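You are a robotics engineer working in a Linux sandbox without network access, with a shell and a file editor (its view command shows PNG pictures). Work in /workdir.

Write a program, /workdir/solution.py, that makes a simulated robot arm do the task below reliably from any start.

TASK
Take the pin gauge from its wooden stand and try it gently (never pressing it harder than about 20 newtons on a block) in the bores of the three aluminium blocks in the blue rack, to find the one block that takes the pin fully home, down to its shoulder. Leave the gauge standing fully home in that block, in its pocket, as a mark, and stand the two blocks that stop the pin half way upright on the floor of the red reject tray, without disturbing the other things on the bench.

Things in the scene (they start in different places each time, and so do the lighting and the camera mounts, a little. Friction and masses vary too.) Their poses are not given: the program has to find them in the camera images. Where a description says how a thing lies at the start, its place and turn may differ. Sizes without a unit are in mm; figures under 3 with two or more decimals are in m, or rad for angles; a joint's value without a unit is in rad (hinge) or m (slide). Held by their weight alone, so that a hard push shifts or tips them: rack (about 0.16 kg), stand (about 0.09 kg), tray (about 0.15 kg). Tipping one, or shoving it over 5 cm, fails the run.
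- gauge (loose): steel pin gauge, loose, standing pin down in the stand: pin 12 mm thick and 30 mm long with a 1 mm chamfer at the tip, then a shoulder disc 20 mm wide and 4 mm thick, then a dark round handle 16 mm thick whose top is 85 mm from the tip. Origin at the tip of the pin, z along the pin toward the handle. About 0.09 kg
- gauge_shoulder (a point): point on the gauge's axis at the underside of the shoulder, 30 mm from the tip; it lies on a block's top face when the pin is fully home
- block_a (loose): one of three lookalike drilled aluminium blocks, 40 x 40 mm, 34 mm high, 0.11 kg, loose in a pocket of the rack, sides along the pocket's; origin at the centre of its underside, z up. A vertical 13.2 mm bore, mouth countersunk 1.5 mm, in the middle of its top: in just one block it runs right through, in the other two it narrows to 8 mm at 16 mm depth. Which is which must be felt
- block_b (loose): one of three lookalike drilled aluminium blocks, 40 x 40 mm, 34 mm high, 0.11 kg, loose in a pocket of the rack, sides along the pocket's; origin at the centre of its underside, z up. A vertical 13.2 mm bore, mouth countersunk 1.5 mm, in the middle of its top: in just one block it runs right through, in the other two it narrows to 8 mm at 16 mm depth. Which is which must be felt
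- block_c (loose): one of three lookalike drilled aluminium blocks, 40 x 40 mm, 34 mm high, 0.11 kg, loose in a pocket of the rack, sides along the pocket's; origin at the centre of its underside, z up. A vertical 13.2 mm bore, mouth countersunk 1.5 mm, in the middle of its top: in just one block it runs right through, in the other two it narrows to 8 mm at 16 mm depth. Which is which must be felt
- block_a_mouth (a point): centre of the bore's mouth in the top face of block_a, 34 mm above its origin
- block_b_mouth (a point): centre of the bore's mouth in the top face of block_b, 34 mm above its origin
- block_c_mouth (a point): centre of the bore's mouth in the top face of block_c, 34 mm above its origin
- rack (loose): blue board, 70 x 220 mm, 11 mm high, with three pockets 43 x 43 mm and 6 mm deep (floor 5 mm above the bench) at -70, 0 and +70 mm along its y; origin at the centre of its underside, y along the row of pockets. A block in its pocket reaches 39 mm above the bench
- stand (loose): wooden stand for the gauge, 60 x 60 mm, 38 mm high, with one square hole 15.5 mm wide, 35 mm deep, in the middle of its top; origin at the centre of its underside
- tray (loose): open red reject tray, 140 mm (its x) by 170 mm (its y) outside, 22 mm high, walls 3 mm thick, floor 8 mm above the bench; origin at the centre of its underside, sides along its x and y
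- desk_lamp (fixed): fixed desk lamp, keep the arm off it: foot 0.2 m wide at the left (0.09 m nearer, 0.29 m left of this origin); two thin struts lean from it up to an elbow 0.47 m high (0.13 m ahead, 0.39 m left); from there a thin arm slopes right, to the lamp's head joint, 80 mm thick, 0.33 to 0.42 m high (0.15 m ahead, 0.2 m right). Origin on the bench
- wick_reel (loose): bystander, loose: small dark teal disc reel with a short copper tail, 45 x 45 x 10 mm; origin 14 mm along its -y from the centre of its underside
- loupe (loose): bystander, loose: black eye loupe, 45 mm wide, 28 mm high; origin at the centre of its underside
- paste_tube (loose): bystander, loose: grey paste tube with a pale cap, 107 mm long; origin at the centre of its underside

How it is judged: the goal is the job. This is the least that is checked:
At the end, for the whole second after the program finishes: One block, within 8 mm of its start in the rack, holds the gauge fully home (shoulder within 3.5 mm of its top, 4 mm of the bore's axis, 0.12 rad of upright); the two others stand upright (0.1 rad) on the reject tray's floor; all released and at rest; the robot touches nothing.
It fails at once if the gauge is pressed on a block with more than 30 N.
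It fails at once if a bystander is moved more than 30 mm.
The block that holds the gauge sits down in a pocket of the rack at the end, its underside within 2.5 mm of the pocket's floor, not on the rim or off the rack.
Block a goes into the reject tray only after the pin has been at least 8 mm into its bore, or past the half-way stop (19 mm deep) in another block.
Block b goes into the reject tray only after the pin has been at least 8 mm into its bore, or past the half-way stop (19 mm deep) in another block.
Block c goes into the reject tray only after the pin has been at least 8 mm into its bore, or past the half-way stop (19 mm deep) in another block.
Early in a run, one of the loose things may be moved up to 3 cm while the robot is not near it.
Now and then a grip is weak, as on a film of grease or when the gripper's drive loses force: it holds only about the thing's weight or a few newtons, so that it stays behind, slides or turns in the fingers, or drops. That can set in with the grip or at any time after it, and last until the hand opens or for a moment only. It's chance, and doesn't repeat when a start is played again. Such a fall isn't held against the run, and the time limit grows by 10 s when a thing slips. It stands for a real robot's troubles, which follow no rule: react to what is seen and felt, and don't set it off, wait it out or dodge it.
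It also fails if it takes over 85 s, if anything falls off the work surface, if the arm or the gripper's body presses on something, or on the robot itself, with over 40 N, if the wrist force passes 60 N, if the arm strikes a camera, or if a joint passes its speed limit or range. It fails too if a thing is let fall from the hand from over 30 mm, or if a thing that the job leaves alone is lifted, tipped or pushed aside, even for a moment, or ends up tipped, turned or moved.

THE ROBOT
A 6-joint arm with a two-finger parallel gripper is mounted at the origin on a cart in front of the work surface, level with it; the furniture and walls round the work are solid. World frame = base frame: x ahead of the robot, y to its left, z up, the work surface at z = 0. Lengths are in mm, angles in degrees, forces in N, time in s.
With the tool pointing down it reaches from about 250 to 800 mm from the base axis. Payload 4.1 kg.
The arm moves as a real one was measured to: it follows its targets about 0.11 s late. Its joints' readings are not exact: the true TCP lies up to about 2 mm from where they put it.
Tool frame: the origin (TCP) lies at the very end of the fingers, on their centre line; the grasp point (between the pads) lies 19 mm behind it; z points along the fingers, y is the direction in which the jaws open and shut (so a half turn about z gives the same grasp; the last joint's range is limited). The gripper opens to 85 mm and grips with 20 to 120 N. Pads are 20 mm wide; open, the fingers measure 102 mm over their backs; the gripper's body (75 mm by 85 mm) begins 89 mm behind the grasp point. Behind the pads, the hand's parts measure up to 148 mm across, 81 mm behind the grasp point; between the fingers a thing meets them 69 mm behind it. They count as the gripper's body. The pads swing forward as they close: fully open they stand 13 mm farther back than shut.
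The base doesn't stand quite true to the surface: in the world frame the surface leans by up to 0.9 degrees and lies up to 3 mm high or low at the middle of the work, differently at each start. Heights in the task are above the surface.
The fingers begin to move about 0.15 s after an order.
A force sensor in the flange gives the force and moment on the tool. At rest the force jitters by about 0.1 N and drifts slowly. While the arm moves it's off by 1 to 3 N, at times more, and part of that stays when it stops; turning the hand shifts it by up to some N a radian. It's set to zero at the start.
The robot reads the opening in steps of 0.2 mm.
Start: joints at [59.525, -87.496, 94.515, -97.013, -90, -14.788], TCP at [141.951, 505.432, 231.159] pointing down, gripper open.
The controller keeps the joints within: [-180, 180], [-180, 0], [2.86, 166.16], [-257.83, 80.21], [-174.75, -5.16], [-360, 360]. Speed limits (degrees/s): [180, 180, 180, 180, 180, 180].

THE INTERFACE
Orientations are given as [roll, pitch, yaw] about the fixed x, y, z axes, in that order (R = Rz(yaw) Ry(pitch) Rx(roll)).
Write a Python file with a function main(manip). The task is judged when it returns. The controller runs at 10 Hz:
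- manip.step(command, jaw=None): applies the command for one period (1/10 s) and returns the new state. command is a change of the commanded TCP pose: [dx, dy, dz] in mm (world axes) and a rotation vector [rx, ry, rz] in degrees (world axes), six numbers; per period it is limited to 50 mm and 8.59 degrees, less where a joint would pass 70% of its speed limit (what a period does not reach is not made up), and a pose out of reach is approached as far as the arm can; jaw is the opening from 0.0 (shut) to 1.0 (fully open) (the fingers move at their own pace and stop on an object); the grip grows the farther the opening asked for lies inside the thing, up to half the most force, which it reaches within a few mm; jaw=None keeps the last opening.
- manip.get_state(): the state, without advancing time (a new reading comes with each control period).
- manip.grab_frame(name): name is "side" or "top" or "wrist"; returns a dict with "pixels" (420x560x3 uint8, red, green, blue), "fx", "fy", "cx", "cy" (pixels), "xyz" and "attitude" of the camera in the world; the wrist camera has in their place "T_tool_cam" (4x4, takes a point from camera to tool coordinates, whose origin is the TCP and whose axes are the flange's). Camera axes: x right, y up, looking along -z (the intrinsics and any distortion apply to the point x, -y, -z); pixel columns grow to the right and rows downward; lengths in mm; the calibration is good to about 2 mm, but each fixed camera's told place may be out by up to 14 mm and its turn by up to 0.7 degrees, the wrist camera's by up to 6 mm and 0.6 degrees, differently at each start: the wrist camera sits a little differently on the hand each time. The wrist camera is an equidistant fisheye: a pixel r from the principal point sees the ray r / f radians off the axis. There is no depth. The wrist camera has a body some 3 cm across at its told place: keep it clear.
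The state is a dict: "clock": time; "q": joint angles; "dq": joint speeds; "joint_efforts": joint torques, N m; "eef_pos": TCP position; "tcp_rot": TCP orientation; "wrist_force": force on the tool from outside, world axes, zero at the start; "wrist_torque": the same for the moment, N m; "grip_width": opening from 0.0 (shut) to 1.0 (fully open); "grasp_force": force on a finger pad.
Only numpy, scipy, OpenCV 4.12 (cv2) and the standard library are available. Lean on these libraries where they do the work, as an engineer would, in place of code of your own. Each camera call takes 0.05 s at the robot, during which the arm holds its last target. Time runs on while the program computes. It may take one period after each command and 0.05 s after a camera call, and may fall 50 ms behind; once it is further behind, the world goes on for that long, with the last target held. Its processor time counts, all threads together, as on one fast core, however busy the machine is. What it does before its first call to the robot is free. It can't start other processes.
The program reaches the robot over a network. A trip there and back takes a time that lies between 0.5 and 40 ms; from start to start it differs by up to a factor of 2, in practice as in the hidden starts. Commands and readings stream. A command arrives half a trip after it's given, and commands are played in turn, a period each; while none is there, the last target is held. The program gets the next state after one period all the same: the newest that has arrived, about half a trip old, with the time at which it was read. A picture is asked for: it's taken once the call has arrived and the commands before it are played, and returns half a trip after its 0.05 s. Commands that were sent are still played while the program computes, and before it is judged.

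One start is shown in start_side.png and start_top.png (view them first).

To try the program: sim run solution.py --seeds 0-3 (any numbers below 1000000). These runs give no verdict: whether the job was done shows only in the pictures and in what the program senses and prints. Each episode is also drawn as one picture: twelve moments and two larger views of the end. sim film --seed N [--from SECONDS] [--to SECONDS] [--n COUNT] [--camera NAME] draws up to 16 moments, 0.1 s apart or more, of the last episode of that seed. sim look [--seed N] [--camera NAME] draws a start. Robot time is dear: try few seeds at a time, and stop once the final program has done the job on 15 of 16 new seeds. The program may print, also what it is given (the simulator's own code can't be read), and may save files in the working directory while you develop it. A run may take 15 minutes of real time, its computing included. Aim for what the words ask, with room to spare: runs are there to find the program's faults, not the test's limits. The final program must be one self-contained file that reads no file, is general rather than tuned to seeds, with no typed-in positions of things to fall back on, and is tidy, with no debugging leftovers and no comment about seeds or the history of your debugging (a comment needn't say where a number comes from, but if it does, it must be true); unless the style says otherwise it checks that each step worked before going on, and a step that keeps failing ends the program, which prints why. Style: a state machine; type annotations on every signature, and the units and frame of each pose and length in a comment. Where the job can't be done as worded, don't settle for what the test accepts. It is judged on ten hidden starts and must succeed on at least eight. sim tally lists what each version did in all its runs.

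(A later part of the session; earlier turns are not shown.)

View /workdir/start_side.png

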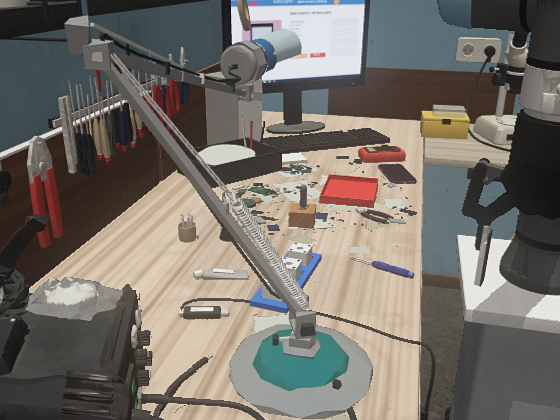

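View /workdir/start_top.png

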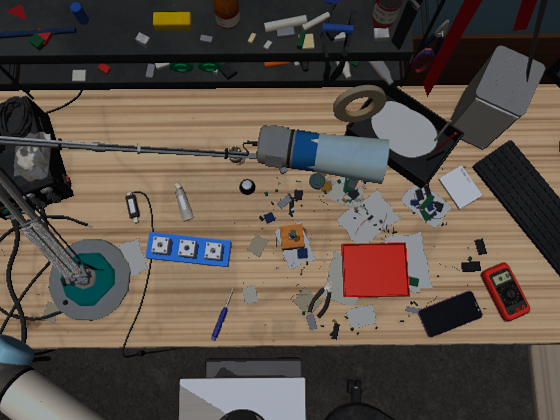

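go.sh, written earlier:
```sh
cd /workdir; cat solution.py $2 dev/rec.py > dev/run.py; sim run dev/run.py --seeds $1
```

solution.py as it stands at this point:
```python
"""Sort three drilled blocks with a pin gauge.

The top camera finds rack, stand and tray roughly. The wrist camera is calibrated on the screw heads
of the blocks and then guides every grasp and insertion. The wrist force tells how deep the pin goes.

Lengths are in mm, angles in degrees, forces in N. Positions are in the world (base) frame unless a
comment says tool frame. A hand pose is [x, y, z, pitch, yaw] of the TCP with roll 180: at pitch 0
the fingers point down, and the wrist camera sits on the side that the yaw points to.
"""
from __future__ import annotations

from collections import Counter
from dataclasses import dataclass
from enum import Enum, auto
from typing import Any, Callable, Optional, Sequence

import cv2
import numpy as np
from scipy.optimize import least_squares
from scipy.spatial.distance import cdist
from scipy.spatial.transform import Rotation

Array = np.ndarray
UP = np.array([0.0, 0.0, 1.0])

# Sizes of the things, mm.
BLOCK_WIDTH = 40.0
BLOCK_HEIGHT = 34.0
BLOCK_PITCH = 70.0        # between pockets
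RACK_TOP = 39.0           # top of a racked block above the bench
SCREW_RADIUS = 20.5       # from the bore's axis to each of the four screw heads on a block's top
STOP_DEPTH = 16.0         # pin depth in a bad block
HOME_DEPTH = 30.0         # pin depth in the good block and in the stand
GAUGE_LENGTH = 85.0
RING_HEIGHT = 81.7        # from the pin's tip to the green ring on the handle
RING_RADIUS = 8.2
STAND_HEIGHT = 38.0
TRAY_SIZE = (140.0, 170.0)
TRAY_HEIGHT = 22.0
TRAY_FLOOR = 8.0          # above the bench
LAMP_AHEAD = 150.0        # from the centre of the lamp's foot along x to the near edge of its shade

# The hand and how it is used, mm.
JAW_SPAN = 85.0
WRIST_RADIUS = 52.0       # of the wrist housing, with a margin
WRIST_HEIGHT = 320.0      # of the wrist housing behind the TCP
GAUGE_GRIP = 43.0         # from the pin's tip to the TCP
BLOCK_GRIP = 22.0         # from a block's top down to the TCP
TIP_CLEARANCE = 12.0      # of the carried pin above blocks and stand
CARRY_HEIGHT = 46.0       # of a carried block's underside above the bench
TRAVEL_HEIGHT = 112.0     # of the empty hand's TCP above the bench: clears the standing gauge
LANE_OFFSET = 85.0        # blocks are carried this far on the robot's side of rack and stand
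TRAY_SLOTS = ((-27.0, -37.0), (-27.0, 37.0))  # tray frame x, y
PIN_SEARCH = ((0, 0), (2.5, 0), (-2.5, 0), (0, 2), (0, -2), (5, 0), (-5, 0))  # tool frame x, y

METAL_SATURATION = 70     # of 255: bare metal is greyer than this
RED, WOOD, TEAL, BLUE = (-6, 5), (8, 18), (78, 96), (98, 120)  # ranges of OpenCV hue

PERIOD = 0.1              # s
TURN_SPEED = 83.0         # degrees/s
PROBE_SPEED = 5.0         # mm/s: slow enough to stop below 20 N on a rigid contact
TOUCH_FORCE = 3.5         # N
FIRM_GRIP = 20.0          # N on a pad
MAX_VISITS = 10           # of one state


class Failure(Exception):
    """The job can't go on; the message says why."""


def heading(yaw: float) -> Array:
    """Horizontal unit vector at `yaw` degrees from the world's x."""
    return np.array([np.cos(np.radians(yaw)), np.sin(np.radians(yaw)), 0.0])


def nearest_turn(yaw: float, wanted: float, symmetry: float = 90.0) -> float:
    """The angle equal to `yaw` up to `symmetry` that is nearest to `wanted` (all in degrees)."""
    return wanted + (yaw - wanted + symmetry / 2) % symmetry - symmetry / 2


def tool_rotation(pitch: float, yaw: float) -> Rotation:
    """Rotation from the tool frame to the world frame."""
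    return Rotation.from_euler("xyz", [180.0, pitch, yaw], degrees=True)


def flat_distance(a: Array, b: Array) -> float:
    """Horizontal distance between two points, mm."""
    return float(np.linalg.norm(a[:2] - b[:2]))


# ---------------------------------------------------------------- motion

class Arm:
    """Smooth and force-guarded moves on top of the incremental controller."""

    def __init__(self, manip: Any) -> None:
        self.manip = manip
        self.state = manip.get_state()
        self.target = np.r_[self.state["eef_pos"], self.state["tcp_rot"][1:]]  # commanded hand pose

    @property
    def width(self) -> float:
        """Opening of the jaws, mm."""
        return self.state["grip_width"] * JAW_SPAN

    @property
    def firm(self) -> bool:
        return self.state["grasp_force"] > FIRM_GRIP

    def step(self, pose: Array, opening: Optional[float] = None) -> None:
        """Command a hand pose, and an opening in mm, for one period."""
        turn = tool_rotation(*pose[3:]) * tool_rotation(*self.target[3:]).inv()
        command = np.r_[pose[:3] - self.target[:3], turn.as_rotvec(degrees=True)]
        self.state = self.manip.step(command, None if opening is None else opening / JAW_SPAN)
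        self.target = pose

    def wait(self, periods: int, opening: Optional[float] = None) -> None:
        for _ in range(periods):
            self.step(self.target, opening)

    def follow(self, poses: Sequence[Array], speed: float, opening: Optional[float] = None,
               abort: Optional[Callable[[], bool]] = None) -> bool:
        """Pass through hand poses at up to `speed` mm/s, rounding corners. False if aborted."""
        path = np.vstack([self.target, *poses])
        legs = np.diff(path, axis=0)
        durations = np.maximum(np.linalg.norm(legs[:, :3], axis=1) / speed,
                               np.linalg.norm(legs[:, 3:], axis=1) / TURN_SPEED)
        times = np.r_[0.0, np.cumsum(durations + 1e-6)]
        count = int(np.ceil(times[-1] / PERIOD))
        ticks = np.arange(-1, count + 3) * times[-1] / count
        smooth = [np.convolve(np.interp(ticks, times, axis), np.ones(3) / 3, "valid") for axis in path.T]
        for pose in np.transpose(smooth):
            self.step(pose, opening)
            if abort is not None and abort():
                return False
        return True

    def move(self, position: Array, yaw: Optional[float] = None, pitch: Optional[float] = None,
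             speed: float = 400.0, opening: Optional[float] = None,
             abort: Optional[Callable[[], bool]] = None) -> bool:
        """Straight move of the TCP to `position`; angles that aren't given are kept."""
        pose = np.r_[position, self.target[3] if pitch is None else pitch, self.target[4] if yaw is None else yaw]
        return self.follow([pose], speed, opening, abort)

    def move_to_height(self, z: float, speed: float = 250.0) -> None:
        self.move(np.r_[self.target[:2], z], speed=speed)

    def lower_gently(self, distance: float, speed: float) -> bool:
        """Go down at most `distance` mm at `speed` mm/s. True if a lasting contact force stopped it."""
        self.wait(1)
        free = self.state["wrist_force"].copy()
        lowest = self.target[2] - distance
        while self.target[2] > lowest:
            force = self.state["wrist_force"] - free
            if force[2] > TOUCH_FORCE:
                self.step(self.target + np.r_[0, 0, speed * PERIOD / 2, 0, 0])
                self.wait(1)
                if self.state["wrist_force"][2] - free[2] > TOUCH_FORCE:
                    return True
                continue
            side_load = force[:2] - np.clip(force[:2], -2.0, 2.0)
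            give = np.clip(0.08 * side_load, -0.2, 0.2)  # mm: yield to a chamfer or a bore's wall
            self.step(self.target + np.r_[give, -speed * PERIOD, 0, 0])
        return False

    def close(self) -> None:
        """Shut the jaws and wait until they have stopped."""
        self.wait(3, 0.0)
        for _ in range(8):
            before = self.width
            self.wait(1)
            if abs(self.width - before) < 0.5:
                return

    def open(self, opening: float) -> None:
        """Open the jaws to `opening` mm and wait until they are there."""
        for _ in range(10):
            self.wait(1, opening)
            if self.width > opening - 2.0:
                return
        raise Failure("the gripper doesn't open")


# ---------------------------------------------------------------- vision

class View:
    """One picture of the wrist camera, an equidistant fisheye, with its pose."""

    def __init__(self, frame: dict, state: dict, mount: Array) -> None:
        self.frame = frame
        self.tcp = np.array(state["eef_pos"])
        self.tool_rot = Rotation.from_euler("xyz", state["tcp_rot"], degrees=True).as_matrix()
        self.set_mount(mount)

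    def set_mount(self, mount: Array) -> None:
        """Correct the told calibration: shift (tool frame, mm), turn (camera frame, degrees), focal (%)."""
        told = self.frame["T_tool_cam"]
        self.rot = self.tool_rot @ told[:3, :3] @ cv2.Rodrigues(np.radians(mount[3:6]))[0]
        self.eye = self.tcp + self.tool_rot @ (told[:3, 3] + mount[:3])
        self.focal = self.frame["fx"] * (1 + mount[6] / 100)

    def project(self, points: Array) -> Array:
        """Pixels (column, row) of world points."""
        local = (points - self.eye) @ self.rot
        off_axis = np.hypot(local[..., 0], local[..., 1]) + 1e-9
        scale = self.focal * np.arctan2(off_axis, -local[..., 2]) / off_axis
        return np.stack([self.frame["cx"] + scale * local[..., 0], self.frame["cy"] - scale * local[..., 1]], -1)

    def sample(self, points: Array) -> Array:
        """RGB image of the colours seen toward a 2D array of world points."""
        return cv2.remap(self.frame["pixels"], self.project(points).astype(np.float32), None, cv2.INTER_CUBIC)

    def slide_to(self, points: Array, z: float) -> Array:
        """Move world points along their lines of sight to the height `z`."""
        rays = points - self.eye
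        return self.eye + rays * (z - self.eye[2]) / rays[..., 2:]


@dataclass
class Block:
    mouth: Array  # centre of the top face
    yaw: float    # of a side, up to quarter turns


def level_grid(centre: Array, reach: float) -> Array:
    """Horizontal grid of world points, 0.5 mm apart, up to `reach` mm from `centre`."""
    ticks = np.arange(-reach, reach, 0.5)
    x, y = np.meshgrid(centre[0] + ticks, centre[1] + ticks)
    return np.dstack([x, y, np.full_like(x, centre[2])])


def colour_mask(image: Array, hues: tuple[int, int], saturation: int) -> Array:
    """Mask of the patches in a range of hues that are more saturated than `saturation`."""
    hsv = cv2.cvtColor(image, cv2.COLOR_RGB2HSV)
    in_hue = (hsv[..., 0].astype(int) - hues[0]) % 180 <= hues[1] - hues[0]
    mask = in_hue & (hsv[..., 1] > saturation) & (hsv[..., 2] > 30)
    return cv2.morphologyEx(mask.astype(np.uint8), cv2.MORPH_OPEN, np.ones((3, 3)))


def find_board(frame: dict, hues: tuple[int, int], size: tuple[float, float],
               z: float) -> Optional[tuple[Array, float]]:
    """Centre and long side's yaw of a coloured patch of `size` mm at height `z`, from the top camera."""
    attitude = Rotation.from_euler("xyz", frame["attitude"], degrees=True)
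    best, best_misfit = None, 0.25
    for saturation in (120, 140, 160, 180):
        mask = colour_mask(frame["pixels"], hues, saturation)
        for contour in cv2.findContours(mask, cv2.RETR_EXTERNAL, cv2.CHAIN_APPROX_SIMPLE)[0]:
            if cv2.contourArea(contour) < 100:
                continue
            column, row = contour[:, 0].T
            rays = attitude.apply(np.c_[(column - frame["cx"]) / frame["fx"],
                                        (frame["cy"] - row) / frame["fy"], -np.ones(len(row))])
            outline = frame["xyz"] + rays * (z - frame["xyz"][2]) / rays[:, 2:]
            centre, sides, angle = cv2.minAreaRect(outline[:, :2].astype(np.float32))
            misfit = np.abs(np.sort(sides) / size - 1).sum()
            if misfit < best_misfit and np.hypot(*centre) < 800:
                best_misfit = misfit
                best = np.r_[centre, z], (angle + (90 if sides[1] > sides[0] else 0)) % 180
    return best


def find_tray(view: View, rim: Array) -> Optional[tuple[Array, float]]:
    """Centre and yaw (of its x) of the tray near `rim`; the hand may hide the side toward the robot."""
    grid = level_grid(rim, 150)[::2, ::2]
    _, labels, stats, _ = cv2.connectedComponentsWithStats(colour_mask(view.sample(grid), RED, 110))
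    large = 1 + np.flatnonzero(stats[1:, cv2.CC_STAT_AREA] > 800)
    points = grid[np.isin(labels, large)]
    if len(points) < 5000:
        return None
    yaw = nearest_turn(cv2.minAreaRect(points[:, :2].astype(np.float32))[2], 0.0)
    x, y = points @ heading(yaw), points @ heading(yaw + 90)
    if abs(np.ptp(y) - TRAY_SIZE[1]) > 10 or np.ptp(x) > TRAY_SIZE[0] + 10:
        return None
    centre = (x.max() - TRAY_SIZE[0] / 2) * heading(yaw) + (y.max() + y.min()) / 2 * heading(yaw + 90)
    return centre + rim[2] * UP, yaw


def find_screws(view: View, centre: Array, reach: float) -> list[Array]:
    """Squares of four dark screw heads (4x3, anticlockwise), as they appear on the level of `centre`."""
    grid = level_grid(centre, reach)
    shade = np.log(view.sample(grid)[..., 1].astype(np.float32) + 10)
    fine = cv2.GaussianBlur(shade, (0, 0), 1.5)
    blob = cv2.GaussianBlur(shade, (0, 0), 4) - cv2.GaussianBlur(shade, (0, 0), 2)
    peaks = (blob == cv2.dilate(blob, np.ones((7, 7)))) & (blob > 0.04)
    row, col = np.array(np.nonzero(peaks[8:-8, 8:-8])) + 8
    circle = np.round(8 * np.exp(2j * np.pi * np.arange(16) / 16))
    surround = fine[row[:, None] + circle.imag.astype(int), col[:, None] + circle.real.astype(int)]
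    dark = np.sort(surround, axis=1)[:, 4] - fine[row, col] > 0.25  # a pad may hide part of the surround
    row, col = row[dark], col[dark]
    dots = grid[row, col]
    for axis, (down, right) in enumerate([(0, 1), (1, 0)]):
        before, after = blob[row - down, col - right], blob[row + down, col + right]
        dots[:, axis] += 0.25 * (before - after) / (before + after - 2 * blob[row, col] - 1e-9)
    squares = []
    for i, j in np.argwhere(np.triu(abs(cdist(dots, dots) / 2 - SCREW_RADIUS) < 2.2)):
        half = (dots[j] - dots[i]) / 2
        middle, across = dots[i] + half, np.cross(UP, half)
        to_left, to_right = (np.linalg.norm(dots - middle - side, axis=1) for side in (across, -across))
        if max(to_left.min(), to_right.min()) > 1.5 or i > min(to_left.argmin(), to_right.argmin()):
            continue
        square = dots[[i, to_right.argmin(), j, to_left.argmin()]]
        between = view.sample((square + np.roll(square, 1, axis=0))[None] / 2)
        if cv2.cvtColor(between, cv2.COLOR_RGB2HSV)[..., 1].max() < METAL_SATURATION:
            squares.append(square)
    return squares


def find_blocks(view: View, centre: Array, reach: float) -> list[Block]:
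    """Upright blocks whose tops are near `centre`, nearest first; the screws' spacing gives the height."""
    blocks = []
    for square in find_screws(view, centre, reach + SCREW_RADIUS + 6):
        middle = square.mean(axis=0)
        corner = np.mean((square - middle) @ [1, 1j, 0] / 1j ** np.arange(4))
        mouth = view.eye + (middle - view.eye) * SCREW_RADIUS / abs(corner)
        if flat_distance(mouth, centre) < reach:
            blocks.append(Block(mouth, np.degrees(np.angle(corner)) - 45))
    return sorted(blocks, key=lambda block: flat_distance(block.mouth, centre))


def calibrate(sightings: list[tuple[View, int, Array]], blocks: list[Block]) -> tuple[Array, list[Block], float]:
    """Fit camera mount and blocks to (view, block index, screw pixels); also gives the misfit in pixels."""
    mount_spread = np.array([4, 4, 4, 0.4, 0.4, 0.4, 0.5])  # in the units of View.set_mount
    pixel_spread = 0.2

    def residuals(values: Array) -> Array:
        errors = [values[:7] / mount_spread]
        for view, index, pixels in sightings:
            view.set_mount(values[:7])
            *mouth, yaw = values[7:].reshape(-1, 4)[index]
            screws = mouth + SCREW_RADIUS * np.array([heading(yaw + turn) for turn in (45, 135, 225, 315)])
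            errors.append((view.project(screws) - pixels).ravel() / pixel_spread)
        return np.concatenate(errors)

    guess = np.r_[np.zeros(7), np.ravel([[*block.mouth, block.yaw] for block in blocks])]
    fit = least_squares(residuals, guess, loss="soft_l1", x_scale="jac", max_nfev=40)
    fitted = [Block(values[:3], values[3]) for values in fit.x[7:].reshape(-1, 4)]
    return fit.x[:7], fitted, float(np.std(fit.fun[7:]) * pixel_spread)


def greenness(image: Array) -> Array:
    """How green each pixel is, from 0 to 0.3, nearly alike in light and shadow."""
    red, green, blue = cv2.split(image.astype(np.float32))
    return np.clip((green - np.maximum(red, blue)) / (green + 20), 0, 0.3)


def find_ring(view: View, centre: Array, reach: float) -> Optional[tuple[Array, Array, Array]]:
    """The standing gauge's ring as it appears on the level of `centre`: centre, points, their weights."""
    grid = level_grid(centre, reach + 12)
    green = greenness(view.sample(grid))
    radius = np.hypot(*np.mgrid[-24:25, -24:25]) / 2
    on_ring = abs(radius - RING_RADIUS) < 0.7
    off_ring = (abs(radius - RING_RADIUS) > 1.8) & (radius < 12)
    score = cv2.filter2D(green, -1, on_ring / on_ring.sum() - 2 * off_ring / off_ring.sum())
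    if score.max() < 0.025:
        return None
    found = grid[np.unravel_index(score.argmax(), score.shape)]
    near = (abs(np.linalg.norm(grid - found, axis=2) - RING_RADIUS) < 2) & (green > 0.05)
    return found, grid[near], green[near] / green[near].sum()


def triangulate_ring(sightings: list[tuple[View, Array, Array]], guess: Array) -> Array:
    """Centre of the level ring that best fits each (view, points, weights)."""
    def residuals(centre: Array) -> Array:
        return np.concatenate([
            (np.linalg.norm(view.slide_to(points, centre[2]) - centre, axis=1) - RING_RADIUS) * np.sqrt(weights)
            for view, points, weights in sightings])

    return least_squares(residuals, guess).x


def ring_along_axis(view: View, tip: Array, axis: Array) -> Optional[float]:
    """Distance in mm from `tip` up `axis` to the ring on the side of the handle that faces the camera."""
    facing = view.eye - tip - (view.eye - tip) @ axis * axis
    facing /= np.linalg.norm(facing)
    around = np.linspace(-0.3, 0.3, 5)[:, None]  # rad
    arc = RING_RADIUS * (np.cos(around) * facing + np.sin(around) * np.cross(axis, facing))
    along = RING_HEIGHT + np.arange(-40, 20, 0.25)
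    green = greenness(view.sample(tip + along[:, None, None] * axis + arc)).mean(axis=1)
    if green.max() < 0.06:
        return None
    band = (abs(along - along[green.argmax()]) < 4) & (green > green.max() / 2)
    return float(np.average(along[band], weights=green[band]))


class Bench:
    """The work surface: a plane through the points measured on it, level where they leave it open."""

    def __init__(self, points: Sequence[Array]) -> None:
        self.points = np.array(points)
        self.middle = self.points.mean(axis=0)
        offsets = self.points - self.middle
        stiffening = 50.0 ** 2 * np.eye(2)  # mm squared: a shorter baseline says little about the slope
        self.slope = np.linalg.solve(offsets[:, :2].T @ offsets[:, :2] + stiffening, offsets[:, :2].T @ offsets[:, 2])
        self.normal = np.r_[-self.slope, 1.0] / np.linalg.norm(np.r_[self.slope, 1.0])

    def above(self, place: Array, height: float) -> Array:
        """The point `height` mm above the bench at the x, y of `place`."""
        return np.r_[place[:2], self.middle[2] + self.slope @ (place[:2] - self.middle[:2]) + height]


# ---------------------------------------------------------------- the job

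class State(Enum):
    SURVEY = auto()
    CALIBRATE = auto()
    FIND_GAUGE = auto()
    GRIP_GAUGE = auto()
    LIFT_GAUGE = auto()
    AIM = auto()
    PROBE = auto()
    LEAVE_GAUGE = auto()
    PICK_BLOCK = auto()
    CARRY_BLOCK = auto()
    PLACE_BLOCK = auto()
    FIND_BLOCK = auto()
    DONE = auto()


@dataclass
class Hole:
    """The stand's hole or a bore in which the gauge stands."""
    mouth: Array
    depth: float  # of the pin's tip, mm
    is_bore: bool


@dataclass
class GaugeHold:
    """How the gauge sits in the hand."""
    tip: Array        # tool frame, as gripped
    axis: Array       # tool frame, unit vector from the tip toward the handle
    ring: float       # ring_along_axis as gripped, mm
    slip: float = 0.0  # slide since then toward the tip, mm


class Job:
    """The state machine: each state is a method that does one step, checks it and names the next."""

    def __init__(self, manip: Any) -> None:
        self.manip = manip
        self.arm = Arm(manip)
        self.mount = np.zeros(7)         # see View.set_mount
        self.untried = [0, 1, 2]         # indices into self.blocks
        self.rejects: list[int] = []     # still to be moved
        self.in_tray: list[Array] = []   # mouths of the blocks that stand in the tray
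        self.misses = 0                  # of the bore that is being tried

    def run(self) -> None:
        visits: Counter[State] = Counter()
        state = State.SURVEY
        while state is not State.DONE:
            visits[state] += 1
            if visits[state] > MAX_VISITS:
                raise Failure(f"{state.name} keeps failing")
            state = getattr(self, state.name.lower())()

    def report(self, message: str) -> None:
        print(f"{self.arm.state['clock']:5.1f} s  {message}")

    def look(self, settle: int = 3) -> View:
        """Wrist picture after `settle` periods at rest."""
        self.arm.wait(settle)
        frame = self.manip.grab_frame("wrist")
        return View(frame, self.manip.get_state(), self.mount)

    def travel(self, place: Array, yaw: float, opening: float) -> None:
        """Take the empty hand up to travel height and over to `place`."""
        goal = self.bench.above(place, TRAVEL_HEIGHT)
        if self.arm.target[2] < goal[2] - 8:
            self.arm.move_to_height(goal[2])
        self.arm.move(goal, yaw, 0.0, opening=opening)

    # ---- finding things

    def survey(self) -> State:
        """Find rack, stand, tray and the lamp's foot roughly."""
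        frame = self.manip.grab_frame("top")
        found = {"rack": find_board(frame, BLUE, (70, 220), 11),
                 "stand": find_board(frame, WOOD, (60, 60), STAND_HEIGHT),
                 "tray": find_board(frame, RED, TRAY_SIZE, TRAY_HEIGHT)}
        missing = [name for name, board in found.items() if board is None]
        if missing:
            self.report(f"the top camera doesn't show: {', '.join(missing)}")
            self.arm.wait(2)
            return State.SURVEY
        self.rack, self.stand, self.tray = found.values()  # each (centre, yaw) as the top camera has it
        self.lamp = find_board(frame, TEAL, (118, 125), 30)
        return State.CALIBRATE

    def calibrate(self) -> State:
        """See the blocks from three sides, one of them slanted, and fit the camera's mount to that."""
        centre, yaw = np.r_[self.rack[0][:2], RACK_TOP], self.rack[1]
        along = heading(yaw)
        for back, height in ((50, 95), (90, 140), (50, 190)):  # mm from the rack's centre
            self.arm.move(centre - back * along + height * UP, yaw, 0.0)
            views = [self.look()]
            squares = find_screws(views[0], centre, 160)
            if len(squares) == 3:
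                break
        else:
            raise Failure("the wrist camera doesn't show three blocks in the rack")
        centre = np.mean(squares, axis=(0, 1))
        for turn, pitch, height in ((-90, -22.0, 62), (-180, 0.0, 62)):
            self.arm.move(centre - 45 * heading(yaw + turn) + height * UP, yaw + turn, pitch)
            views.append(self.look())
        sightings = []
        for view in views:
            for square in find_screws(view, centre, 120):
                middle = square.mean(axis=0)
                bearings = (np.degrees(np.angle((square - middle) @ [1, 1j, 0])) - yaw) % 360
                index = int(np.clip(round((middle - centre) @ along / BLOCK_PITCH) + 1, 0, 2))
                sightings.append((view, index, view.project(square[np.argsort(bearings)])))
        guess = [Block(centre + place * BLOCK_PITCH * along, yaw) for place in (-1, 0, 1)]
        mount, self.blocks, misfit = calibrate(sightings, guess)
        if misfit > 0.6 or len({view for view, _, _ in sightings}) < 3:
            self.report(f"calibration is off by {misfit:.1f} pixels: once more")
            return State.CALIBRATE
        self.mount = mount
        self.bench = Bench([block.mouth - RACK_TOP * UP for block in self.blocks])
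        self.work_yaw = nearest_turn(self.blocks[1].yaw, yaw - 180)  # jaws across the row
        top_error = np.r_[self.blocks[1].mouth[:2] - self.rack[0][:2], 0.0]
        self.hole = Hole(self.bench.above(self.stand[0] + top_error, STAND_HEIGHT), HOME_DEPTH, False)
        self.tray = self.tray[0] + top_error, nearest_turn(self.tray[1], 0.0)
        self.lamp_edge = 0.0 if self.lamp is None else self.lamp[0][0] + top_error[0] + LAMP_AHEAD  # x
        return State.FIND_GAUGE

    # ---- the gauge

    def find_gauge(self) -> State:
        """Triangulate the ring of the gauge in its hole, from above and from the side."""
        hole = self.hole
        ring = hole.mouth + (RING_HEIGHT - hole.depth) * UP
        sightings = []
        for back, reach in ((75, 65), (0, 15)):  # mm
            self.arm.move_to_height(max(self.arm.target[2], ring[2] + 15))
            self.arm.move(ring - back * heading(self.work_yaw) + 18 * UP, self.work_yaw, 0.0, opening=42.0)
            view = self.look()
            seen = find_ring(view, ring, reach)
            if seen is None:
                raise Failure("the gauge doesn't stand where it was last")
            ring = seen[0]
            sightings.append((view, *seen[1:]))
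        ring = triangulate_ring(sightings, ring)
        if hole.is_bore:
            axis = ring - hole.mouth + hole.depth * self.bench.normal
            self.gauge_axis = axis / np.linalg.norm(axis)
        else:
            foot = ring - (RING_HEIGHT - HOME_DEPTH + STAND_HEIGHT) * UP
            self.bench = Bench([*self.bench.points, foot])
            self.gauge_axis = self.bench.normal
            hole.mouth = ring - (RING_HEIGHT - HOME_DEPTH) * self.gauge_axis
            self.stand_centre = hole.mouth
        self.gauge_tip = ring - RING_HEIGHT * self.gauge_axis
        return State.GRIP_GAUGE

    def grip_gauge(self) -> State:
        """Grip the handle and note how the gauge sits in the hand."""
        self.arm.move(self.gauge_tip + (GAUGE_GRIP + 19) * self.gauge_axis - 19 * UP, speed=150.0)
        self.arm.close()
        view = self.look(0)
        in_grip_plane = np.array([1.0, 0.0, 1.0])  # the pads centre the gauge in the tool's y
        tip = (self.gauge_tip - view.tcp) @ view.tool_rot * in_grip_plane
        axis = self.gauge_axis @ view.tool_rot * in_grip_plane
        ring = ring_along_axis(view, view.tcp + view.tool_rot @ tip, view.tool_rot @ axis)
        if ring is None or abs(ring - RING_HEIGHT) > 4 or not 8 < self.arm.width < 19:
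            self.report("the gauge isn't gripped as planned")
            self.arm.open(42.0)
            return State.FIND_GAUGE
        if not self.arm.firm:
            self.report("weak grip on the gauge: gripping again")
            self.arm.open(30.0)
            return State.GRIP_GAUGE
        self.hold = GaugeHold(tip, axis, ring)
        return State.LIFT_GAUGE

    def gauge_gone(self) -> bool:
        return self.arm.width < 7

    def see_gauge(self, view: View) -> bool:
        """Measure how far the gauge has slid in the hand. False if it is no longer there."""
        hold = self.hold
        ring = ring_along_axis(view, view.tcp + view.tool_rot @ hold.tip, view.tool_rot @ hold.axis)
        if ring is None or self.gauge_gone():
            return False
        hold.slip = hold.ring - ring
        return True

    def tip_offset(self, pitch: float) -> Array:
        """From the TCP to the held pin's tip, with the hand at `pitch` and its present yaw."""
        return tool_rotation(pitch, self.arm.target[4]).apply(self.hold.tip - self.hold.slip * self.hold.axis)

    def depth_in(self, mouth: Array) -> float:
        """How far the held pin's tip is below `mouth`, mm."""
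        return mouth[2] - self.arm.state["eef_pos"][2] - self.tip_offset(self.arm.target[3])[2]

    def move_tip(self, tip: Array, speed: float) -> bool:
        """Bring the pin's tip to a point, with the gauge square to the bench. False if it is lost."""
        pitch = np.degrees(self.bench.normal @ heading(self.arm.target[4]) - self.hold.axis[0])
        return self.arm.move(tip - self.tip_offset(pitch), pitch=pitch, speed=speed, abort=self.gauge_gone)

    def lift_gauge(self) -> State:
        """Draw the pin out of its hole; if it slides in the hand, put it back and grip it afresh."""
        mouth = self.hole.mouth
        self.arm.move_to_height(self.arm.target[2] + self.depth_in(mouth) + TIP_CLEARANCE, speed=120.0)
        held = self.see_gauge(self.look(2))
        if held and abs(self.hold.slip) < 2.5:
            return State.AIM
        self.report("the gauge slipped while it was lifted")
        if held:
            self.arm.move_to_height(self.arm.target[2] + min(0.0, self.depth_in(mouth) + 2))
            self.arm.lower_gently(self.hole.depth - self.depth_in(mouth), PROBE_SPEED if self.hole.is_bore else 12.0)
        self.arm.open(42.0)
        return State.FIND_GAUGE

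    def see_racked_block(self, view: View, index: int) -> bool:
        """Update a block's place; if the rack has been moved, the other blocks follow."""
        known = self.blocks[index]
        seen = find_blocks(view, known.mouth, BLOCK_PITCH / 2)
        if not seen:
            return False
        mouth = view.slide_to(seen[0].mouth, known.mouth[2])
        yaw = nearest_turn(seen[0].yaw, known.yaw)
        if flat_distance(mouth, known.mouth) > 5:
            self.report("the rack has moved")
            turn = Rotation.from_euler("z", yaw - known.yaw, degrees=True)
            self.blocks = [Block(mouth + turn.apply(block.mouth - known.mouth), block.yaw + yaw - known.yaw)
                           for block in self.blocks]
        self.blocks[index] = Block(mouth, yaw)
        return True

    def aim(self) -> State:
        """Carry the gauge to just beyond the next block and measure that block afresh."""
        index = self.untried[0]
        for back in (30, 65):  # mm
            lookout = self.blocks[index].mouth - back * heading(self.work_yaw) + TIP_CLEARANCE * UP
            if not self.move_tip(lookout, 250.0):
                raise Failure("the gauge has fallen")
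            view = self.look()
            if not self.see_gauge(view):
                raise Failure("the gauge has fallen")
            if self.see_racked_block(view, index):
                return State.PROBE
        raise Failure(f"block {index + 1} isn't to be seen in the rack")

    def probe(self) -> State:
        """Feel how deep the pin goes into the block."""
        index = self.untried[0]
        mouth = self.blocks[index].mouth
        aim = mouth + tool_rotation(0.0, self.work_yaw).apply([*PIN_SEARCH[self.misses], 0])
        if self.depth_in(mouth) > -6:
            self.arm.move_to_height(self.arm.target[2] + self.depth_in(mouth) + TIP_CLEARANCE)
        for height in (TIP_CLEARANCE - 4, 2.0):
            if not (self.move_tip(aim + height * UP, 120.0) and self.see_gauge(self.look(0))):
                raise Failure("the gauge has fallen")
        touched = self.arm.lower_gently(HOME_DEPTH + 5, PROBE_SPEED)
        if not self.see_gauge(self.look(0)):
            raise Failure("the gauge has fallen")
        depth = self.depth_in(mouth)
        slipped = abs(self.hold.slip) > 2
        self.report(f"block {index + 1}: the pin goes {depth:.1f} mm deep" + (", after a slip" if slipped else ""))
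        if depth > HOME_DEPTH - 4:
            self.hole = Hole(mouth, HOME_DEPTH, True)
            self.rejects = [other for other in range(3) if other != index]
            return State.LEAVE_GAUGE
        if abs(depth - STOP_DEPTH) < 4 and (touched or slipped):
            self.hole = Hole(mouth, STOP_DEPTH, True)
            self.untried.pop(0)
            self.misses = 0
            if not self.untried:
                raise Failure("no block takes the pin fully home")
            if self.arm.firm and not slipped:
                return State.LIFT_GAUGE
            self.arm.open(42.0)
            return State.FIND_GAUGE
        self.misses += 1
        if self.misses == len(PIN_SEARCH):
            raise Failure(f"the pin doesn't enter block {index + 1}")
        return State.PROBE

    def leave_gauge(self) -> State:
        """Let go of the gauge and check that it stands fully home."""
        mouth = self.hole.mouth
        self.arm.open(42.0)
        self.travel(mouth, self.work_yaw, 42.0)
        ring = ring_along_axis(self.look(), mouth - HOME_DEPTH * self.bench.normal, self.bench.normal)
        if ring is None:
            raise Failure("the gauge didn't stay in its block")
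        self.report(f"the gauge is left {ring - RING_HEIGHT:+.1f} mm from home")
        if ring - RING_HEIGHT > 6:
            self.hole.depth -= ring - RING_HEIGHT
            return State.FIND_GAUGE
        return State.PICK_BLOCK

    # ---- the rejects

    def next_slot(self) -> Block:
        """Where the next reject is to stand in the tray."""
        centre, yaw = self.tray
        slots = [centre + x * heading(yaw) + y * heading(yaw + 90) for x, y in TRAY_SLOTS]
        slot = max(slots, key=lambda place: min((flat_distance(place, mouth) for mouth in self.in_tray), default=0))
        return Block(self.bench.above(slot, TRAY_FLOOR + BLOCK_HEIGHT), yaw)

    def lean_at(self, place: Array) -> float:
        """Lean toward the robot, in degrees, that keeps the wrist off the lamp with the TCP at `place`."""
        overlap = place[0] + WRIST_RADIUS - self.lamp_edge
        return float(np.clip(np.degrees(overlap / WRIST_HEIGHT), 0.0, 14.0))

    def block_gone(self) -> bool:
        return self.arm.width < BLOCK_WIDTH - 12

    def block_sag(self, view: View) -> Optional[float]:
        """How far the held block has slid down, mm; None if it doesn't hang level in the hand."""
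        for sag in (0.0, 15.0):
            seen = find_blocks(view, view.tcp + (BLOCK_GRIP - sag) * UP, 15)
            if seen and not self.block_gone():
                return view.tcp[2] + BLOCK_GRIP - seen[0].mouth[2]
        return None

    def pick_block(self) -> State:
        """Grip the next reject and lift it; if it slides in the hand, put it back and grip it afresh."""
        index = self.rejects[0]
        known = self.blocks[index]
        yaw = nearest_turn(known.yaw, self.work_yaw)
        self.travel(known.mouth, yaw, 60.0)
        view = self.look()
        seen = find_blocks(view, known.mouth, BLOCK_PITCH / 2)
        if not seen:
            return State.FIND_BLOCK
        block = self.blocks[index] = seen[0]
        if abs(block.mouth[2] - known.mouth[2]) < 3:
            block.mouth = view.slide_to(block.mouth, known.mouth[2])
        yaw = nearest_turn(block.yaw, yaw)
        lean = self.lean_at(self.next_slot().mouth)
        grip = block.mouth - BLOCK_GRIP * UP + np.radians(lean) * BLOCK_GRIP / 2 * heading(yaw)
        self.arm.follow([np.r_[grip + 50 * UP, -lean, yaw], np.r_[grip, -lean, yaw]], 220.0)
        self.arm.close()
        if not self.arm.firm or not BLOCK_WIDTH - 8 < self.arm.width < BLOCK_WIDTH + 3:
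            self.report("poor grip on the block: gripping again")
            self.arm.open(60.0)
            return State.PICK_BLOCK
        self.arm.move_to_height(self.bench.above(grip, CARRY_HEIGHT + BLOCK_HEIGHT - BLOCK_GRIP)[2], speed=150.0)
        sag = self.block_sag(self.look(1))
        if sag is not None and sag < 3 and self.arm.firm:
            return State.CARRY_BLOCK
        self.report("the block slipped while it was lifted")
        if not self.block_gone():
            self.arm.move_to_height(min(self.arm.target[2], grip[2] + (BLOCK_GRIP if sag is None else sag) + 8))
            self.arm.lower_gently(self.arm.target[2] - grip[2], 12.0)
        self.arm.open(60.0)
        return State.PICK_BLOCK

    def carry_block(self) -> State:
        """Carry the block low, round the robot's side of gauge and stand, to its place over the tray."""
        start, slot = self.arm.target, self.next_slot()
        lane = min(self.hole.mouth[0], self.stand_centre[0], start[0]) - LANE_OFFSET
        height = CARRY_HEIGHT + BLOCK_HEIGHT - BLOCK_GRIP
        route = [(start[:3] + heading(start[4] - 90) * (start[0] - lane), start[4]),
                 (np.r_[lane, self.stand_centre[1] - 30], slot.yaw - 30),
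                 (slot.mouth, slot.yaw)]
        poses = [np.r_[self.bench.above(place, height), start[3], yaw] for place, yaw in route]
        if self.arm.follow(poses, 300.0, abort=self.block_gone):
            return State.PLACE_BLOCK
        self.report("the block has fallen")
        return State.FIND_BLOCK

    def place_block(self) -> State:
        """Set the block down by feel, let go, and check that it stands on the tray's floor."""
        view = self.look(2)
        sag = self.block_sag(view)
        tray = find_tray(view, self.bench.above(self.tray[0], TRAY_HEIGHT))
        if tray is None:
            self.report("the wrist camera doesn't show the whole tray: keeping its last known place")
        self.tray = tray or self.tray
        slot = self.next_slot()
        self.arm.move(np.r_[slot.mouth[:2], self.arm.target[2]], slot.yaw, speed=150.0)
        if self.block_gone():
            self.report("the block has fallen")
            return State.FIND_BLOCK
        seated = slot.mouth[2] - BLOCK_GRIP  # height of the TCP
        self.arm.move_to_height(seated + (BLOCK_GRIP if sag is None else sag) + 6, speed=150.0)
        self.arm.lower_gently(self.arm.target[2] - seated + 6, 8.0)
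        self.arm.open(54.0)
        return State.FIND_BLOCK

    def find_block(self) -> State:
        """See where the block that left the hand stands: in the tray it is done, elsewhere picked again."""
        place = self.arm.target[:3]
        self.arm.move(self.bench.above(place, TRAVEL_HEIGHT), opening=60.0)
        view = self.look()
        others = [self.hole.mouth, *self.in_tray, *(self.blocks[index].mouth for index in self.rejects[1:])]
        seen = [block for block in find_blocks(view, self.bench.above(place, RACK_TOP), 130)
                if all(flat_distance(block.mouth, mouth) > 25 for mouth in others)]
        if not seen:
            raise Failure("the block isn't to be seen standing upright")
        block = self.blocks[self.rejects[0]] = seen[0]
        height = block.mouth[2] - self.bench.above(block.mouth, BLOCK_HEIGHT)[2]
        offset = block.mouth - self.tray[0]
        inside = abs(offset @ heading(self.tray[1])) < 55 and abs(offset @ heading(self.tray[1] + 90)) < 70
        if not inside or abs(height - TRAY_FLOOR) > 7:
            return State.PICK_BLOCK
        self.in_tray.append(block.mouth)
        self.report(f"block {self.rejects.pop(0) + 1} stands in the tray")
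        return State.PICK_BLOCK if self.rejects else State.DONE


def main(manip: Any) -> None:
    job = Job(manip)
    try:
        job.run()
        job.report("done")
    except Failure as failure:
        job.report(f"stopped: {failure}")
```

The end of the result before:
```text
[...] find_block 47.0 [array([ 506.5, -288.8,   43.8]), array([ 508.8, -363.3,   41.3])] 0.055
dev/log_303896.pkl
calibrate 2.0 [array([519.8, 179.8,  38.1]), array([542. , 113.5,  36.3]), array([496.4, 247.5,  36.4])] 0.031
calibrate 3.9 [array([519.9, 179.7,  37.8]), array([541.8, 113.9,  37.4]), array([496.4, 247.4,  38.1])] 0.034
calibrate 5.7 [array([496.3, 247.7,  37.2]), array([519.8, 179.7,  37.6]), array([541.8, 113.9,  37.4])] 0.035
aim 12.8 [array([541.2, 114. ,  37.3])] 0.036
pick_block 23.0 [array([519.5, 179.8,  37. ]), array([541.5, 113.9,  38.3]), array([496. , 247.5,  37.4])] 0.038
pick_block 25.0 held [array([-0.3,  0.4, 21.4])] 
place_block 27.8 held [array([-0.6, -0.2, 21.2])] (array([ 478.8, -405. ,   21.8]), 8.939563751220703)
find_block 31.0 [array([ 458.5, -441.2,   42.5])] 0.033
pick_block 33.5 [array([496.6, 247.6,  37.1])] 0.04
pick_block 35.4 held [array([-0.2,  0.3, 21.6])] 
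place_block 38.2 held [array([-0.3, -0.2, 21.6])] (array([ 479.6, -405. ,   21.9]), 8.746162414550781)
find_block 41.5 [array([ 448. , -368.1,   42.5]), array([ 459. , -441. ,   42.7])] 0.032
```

```bash
cd /workdir; python3 - <<'E'
s=open('solution.py').read()
def rep(a,b):
    global s
    assert s.count(a)==1,(s.count(a),a); s=s.replace(a,b)
rep('''    def follow(self''','''    def settle(self, periods: int) -> None:
        """Wait for the free hand to come to rest, and make up what the controller's limits cut off."""
        self.wait(periods)
        if np.linalg.norm(self.state["eef_pos"] - self.target[:3]) > 1.0:
            self.wait(2)
            reached = Rotation.from_euler("xyz", self.state["tcp_rot"], degrees=True)
            turn = (tool_rotation(*self.target[3:]) * reached.inv()).as_rotvec(degrees=True)
            self.state = self.manip.step(np.r_[self.target[:3] - self.state["eef_pos"], turn])
            self.wait(3)

    def follow(self''')
rep('''        durations = np.maximum(np.linalg.norm(legs[:, :3], axis=1) / speed,
                               np.linalg.norm(legs[:, 3:], axis=1) / TURN_SPEED)
''','''        swings = np.diff(np.degrees(np.arctan2(path[:, 1], path[:, 0])))  # of the base joint
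        durations = np.max([np.linalg.norm(legs[:, :3], axis=1) / speed,
                            np.linalg.norm(legs[:, 3:], axis=1) / TURN_SPEED,
                            abs(swings - legs[:, 4]) / LAST_JOINT_SPEED], axis=0)
''')
rep("PROBE_SPEED = 5.0 ","LAST_JOINT_SPEED = 100.0  # degrees/s\nPROBE_SPEED = 5.0 ")
rep('''    def look(self, settle: int = 3) -> View:
        """Wrist picture after `settle` periods at rest."""
        self.arm.wait(settle)
''','''    def look(self, settle: bool = True) -> View:
        """Wrist picture; a look at what the hand holds doesn't need the arm to settle."""
        if settle:
            self.arm.settle(3)
''')
s=s.replace("self.look(0)","self.look(settle=False)").replace("self.look(1)","self.look()").replace("self.look(2)","self.look()")
open('solution.py','w').write(s)
E
bash dev/go.sh 2-11
```

```text
seed 2: ran (49.58 s, 0.33 s of it while the program computed)
  peaks (forces smoothed over 0.04 s; joint_speed as a share of its limit): {'wrist_N': 13.1, 'joint_speed': 0.64}
  printed:
     17.2 s  block 1: the pin goes 16.3 mm deep
     26.9 s  block 2: the pin goes 29.7 mm deep
     28.5 s  the gauge is left +0.2 mm from home
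     37.6 s  block 1 stands in the tray
     48.2 s  block 3 stands in the tray
     48.2 s  done
    survey@0.0 calibrate@0.0 find_gauge@5.8 grip_gauge@8.5 lift_gauge@9.7 aim@10.6 probe@12.0 lift_gauge@17.2 aim@18.1 probe@19.0 leave_gauge@26.9 pick_block@28.5 carry_block@31.3 place_block@34.1 find_block@36.8 pick_block@37.6 carry_block@41.8 place_block@44.8 find_block@47.4
    log 275479 mount [5.  0.1 0.2 0.1 0.2 0.1 0. ] lamp 551.0235367540969 tray (array([ 577.6, -280.9,   18.5]), -6.8427734375)
    low pad force []
    placed [array([-32.6, -34.2]), array([-24.3,  39.8])] [-1.3, 0.0]
seed 3: ran (56.75 s, 0.28 s of it while the program computed)
  peaks (forces smoothed over 0.04 s; joint_speed as a share of its limit): {'wrist_N': 14.55, 'joint_speed': 0.58}
  printed:
     17.2 s  block 1: the pin goes 18.3 mm deep
     25.5 s  block 2: the pin goes 16.7 mm deep
     35.4 s  block 3: the pin goes 30.3 mm deep
     37.0 s  the gauge is left +0.6 mm from home
     45.7 s  block 1 stands in the tray
     55.3 s  block 2 stands in the tray
     55.3 s  done
    survey@0.0 calibrate@0.0 find_gauge@5.8 grip_gauge@8.3 lift_gauge@9.5 aim@10.4 probe@11.6 lift_gauge@17.2 aim@18.1 probe@19.9 lift_gauge@25.5 aim@26.4 probe@27.4 leave_gauge@35.4 pick_block@37.0 carry_block@40.1 place_block@42.2 find_block@44.9 pick_block@45.7 carry_block@49.7 place_block@51.8 find_block@54.5
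    log 271920 mount [ 0.4  1.3  4.1  0.1 -0.   0.2 -0.1] lamp 549.7239737589798 tray (array([ 558.1, -379.9,   16.6]), -7.650642395019531)
    low pad force []
    placed [array([-33.1, -33.4]), array([-23.5,  39.5])] [0.2, -0.9]
seed 4: ran (42.71 s, 0.38 s of it while the program computed)
  peaks (forces smoothed over 0.04 s; joint_speed as a share of its limit): {'wrist_N': 15.23, 'joint_speed': 0.59}
  printed:
     20.2 s  block 1: the pin goes 29.8 mm deep, after a slip
     21.8 s  the gauge is left +0.2 mm from home
     30.8 s  block 2 stands in the tray
     41.2 s  block 3 stands in the tray
     41.2 s  done
    survey@0.0 calibrate@0.0 find_gauge@5.5 grip_gauge@8.4 lift_gauge@9.6 aim@10.6 probe@12.4 leave_gauge@20.2 pick_block@21.8 carry_block@24.7 place_block@27.3 find_block@30.0 pick_block@30.8 carry_block@35.1 place_block@37.9 find_block@40.4
    log 302491 mount [-0.1  0.6 -3.1  0.1 -0.1 -0.4 -0.4] lamp 554.6374156857205 tray (array([ 546.3, -365.7,   25. ]), -2.7263107299804688)
    low pad force [(12.9, 8.3)]
    placed [array([-27.9, -35.5]), array([-25.3,  38.1])] [1.5, 0.6]
seed 5: ran (48.96 s, 0.28 s of it while the program computed)
  peaks (forces smoothed over 0.04 s; joint_speed as a share of its limit): {'wrist_N': 15.36, 'joint_speed': 0.55}
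  printed:
     16.9 s  block 1: the pin goes 15.9 mm deep
     26.8 s  block 2: the pin goes 30.3 mm deep
     28.4 s  the gauge is left -0.9 mm from home
     37.2 s  block 1 stands in the tray
     47.5 s  block 3 stands in the tray
     47.5 s  done
    survey@0.0 calibrate@0.0 find_gauge@5.7 grip_gauge@8.3 lift_gauge@9.5 aim@10.5 probe@11.9 lift_gauge@16.9 aim@17.8 probe@18.9 leave_gauge@26.8 pick_block@28.4 carry_block@31.3 place_block@33.7 find_block@36.4 pick_block@37.2 carry_block@41.7 place_block@44.0 find_block@46.7
    log 267243 mount [-3.9 -0.9 -1.2  0.2  0.   0.1 -0.1] lamp 553.4301118555416 tray (array([ 507.7, -338.5,   17. ]), 6.2034478187561035)
    low pad force [(27.1, 9.7), (36.3, 18.2), (46.6, 18.5)]
    placed [array([-22.6, -40.8]), array([-30.7,  33.3])] [-0.3, -0.2]
seed 6: ran (47.84 s, 0.46 s of it while the program computed)
  peaks (forces smoothed over 0.04 s; joint_speed as a share of its limit): {'wrist_N': 17.22, 'joint_speed': 0.58}
  printed:
     16.7 s  block 1: the pin goes 16.0 mm deep
     26.4 s  block 2: the pin goes 29.9 mm deep
     28.0 s  the gauge is left +0.0 mm from home
     36.5 s  block 1 stands in the tray
     46.4 s  block 3 stands in the tray
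     46.4 s  done
    survey@0.0 calibrate@0.0 find_gauge@5.7 grip_gauge@8.3 lift_gauge@9.5 aim@10.5 probe@11.7 lift_gauge@16.7 aim@17.6 probe@18.6 leave_gauge@26.4 pick_block@28.0 carry_block@30.9 place_block@33.0 find_block@35.7 pick_block@36.5 carry_block@40.6 place_block@42.9 find_block@45.6
    log 286778 mount [ 1.1 -0.9  4.7  0.2 -0.1 -0.  -0.1] lamp 552.8911491337506 tray (array([ 539.4, -320.3,   24.2]), -6.009002685546875)
    low pad force [(26.7, 10.6), (32.6, 11.1), (45.5, 19.2)]
    placed [array([-30.5, -34.5]), array([-23.2,  39.1])] [2.4, -0.4]
seed 7: ran (55.86 s, 0.49 s of it while the program computed)
  peaks (forces smoothed over 0.04 s; joint_speed as a share of its limit): {'wrist_N': 13.81, 'joint_speed': 0.56}
  printed:
     17.0 s  block 1: the pin goes 16.9 mm deep
     24.1 s  block 2: the pin goes 16.8 mm deep
     33.7 s  block 3: the pin goes 29.7 mm deep
     35.3 s  the gauge is left -0.3 mm from home
     44.4 s  block 1 stands in the tray
     54.4 s  block 2 stands in the tray
     54.4 s  done
    survey@0.0 calibrate@0.0 find_gauge@5.6 grip_gauge@8.3 lift_gauge@9.5 aim@10.4 probe@11.8 lift_gauge@17.0 aim@17.9 probe@18.9 lift_gauge@24.1 aim@24.9 probe@25.9 leave_gauge@33.7 pick_block@35.3 carry_block@38.3 place_block@41.0 find_block@43.6 pick_block@44.4 carry_block@48.7 place_block@51.1 find_block@53.6
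    log 275316 mount [ 1.   3.4  2.1  0.3  0.3 -0.3 -0. ] lamp 549.3245331783868 tray (array([ 485.4, -365. ,   18.5]), 0.0)
    low pad force [(43.5, 1.8), (53.5, 1.8)]
    placed [array([-28.4, -37.7]), array([-27.5,  36.2])] [-2.7, -0.2]
seed 8: ran (51.31 s, 0.2 s of it while the program computed)
  peaks (forces smoothed over 0.04 s; joint_speed as a share of its limit): {'wrist_N': 14.96, 'joint_speed': 0.59}
  printed:
     16.9 s  block 1: the pin goes 16.1 mm deep
     26.7 s  block 2: the pin goes 29.6 mm deep
     28.2 s  the gauge is left +0.5 mm from home
     36.9 s  block 1 stands in the tray
     49.9 s  block 3 stands in the tray
     49.9 s  done
    survey@0.0 calibrate@0.0 find_gauge@5.6 grip_gauge@8.3 lift_gauge@9.5 aim@10.4 probe@11.9 lift_gauge@16.9 aim@17.8 probe@18.9 leave_gauge@26.7 pick_block@28.2 carry_block@31.1 place_block@33.3 find_block@36.1 pick_block@36.9 carry_block@41.0 place_block@43.3 find_block@49.1
    log 273150 mount [ 2.   3.2  2.   0.2  0.2  0.4 -0.2] lamp 551.2405816206641 tray (array([ 499.5, -338.1,   22.3]), 2.231174945831299)
    low pad force [(36.0, 1.5)]
    placed [array([-25.8, -38.7]), array([-28.6,  35.5])] [0.0, 0.3]
seed 9: ran (46.51 s, 0.36 s of it while the program computed)
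  peaks (forces smoothed over 0.04 s; joint_speed as a share of its limit): {'wrist_N': 14.73, 'joint_speed': 0.56}
  printed:
     20.0 s  block 1: the pin goes 29.6 mm deep
     21.6 s  the gauge is left +0.5 mm from home
     30.3 s  block 2 stands in the tray
     34.5 s  the block slipped while it was lifted
     45.1 s  block 3 stands in the tray
     45.1 s  done
    survey@0.0 calibrate@0.0 find_gauge@5.8 grip_gauge@8.6 lift_gauge@9.7 aim@10.7 probe@12.2 leave_gauge@20.0 pick_block@21.6 carry_block@24.5 place_block@26.8 find_block@29.5 pick_block@30.3 pick_block@36.1 carry_block@39.4 place_block@41.6 find_block@44.3
    log 284249 mount [ 1.8 -1.   2.4 -0.3  0.1  0.3 -0.1] lamp 552.5227394724391 tray (array([ 474.6, -348.1,   23.9]), 7.594643592834473)
    low pad force [(20.3, 11.1), (29.4, 18.6), (33.9, 11.8), (34.0, 11.8), (34.0, 11.8), (34.1, 11.8), (34.2, 11.8), (34.4, 11.8), (34.5, 11.8), (34.5, 11.8), (34.7, 11.8), (34.8, 11.8), (34.9, 11.8), (35.0, 11.8), (35.1, 11.8), (35.2, 11.8), (35.3, 11.8), (35.4, 11.8), (35.5, 11.8), (35.6, 11.8), (35.7, 11.8), (35.8, 12.0), (38.7, 11.0)]
    placed [array([-21.9, -40.9]), array([-31.2,  32.6])] [-0.3, -0.4]
seed 10: ran (48.77 s, 0.45 s of it while the program computed)
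  peaks (forces smoothed over 0.04 s; joint_speed as a share of its limit): {'wrist_N': 15.34, 'joint_speed': 0.55}
  printed:
     16.9 s  block 1: the pin goes 16.7 mm deep
     26.8 s  block 2: the pin goes 30.2 mm deep
     28.4 s  the gauge is left +0.2 mm from home
     37.0 s  block 1 stands in the tray
     47.3 s  block 3 stands in the tray
     47.3 s  done
    survey@0.0 calibrate@0.0 find_gauge@5.6 grip_gauge@8.3 lift_gauge@9.5 aim@10.5 probe@11.7 lift_gauge@16.9 aim@17.8 probe@18.9 leave_gauge@26.8 pick_block@28.4 carry_block@31.2 place_block@33.7 find_block@36.2 pick_block@37.0 carry_block@41.4 place_block@44.0 find_block@46.5
    log 295020 mount [ 4.8  3.8 -1.5 -0.  -0.3 -0.5 -0.1] lamp 548.9376061956912 tray (array([ 519. , -348.8,   21.2]), 2.935675621032715)
    low pad force [(36.1, 2.1), (46.4, 2.2)]
    placed [array([-24.8, -38.7]), array([-28.4,  35.1])] [1.4, 1.3]
seed 11: stopped at 7.07 s: the arm or the gripper's body pressed on something with over 40 N (arm wrist2 on desk_lamp_c0) (7.07 s, 0.26 s of it while the program computed)
  peaks (forces smoothed over 0.04 s; joint_speed as a share of its limit): {'wrist_N': 3.1, 'joint_speed': 0.56}
seed 2 drawn, picture: /workdir/pics/film_29_2.png
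seed 3 drawn, picture: /workdir/pics/film_29_3.png
seed 4 drawn, picture: /workdir/pics/film_29_4.png
seed 5 drawn, picture: /workdir/pics/film_29_5.png
seed 6 drawn, picture: /workdir/pics/film_29_6.png
seed 7 drawn, picture: /workdir/pics/film_29_7.png
seed 8 drawn, picture: /workdir/pics/film_29_8.png
seed 9 drawn, picture: /workdir/pics/film_29_9.png
seed 10 drawn, picture: /workdir/pics/film_29_10.png
seed 11 drawn, picture: /workdir/pics/film_29_11.png
10 run
```

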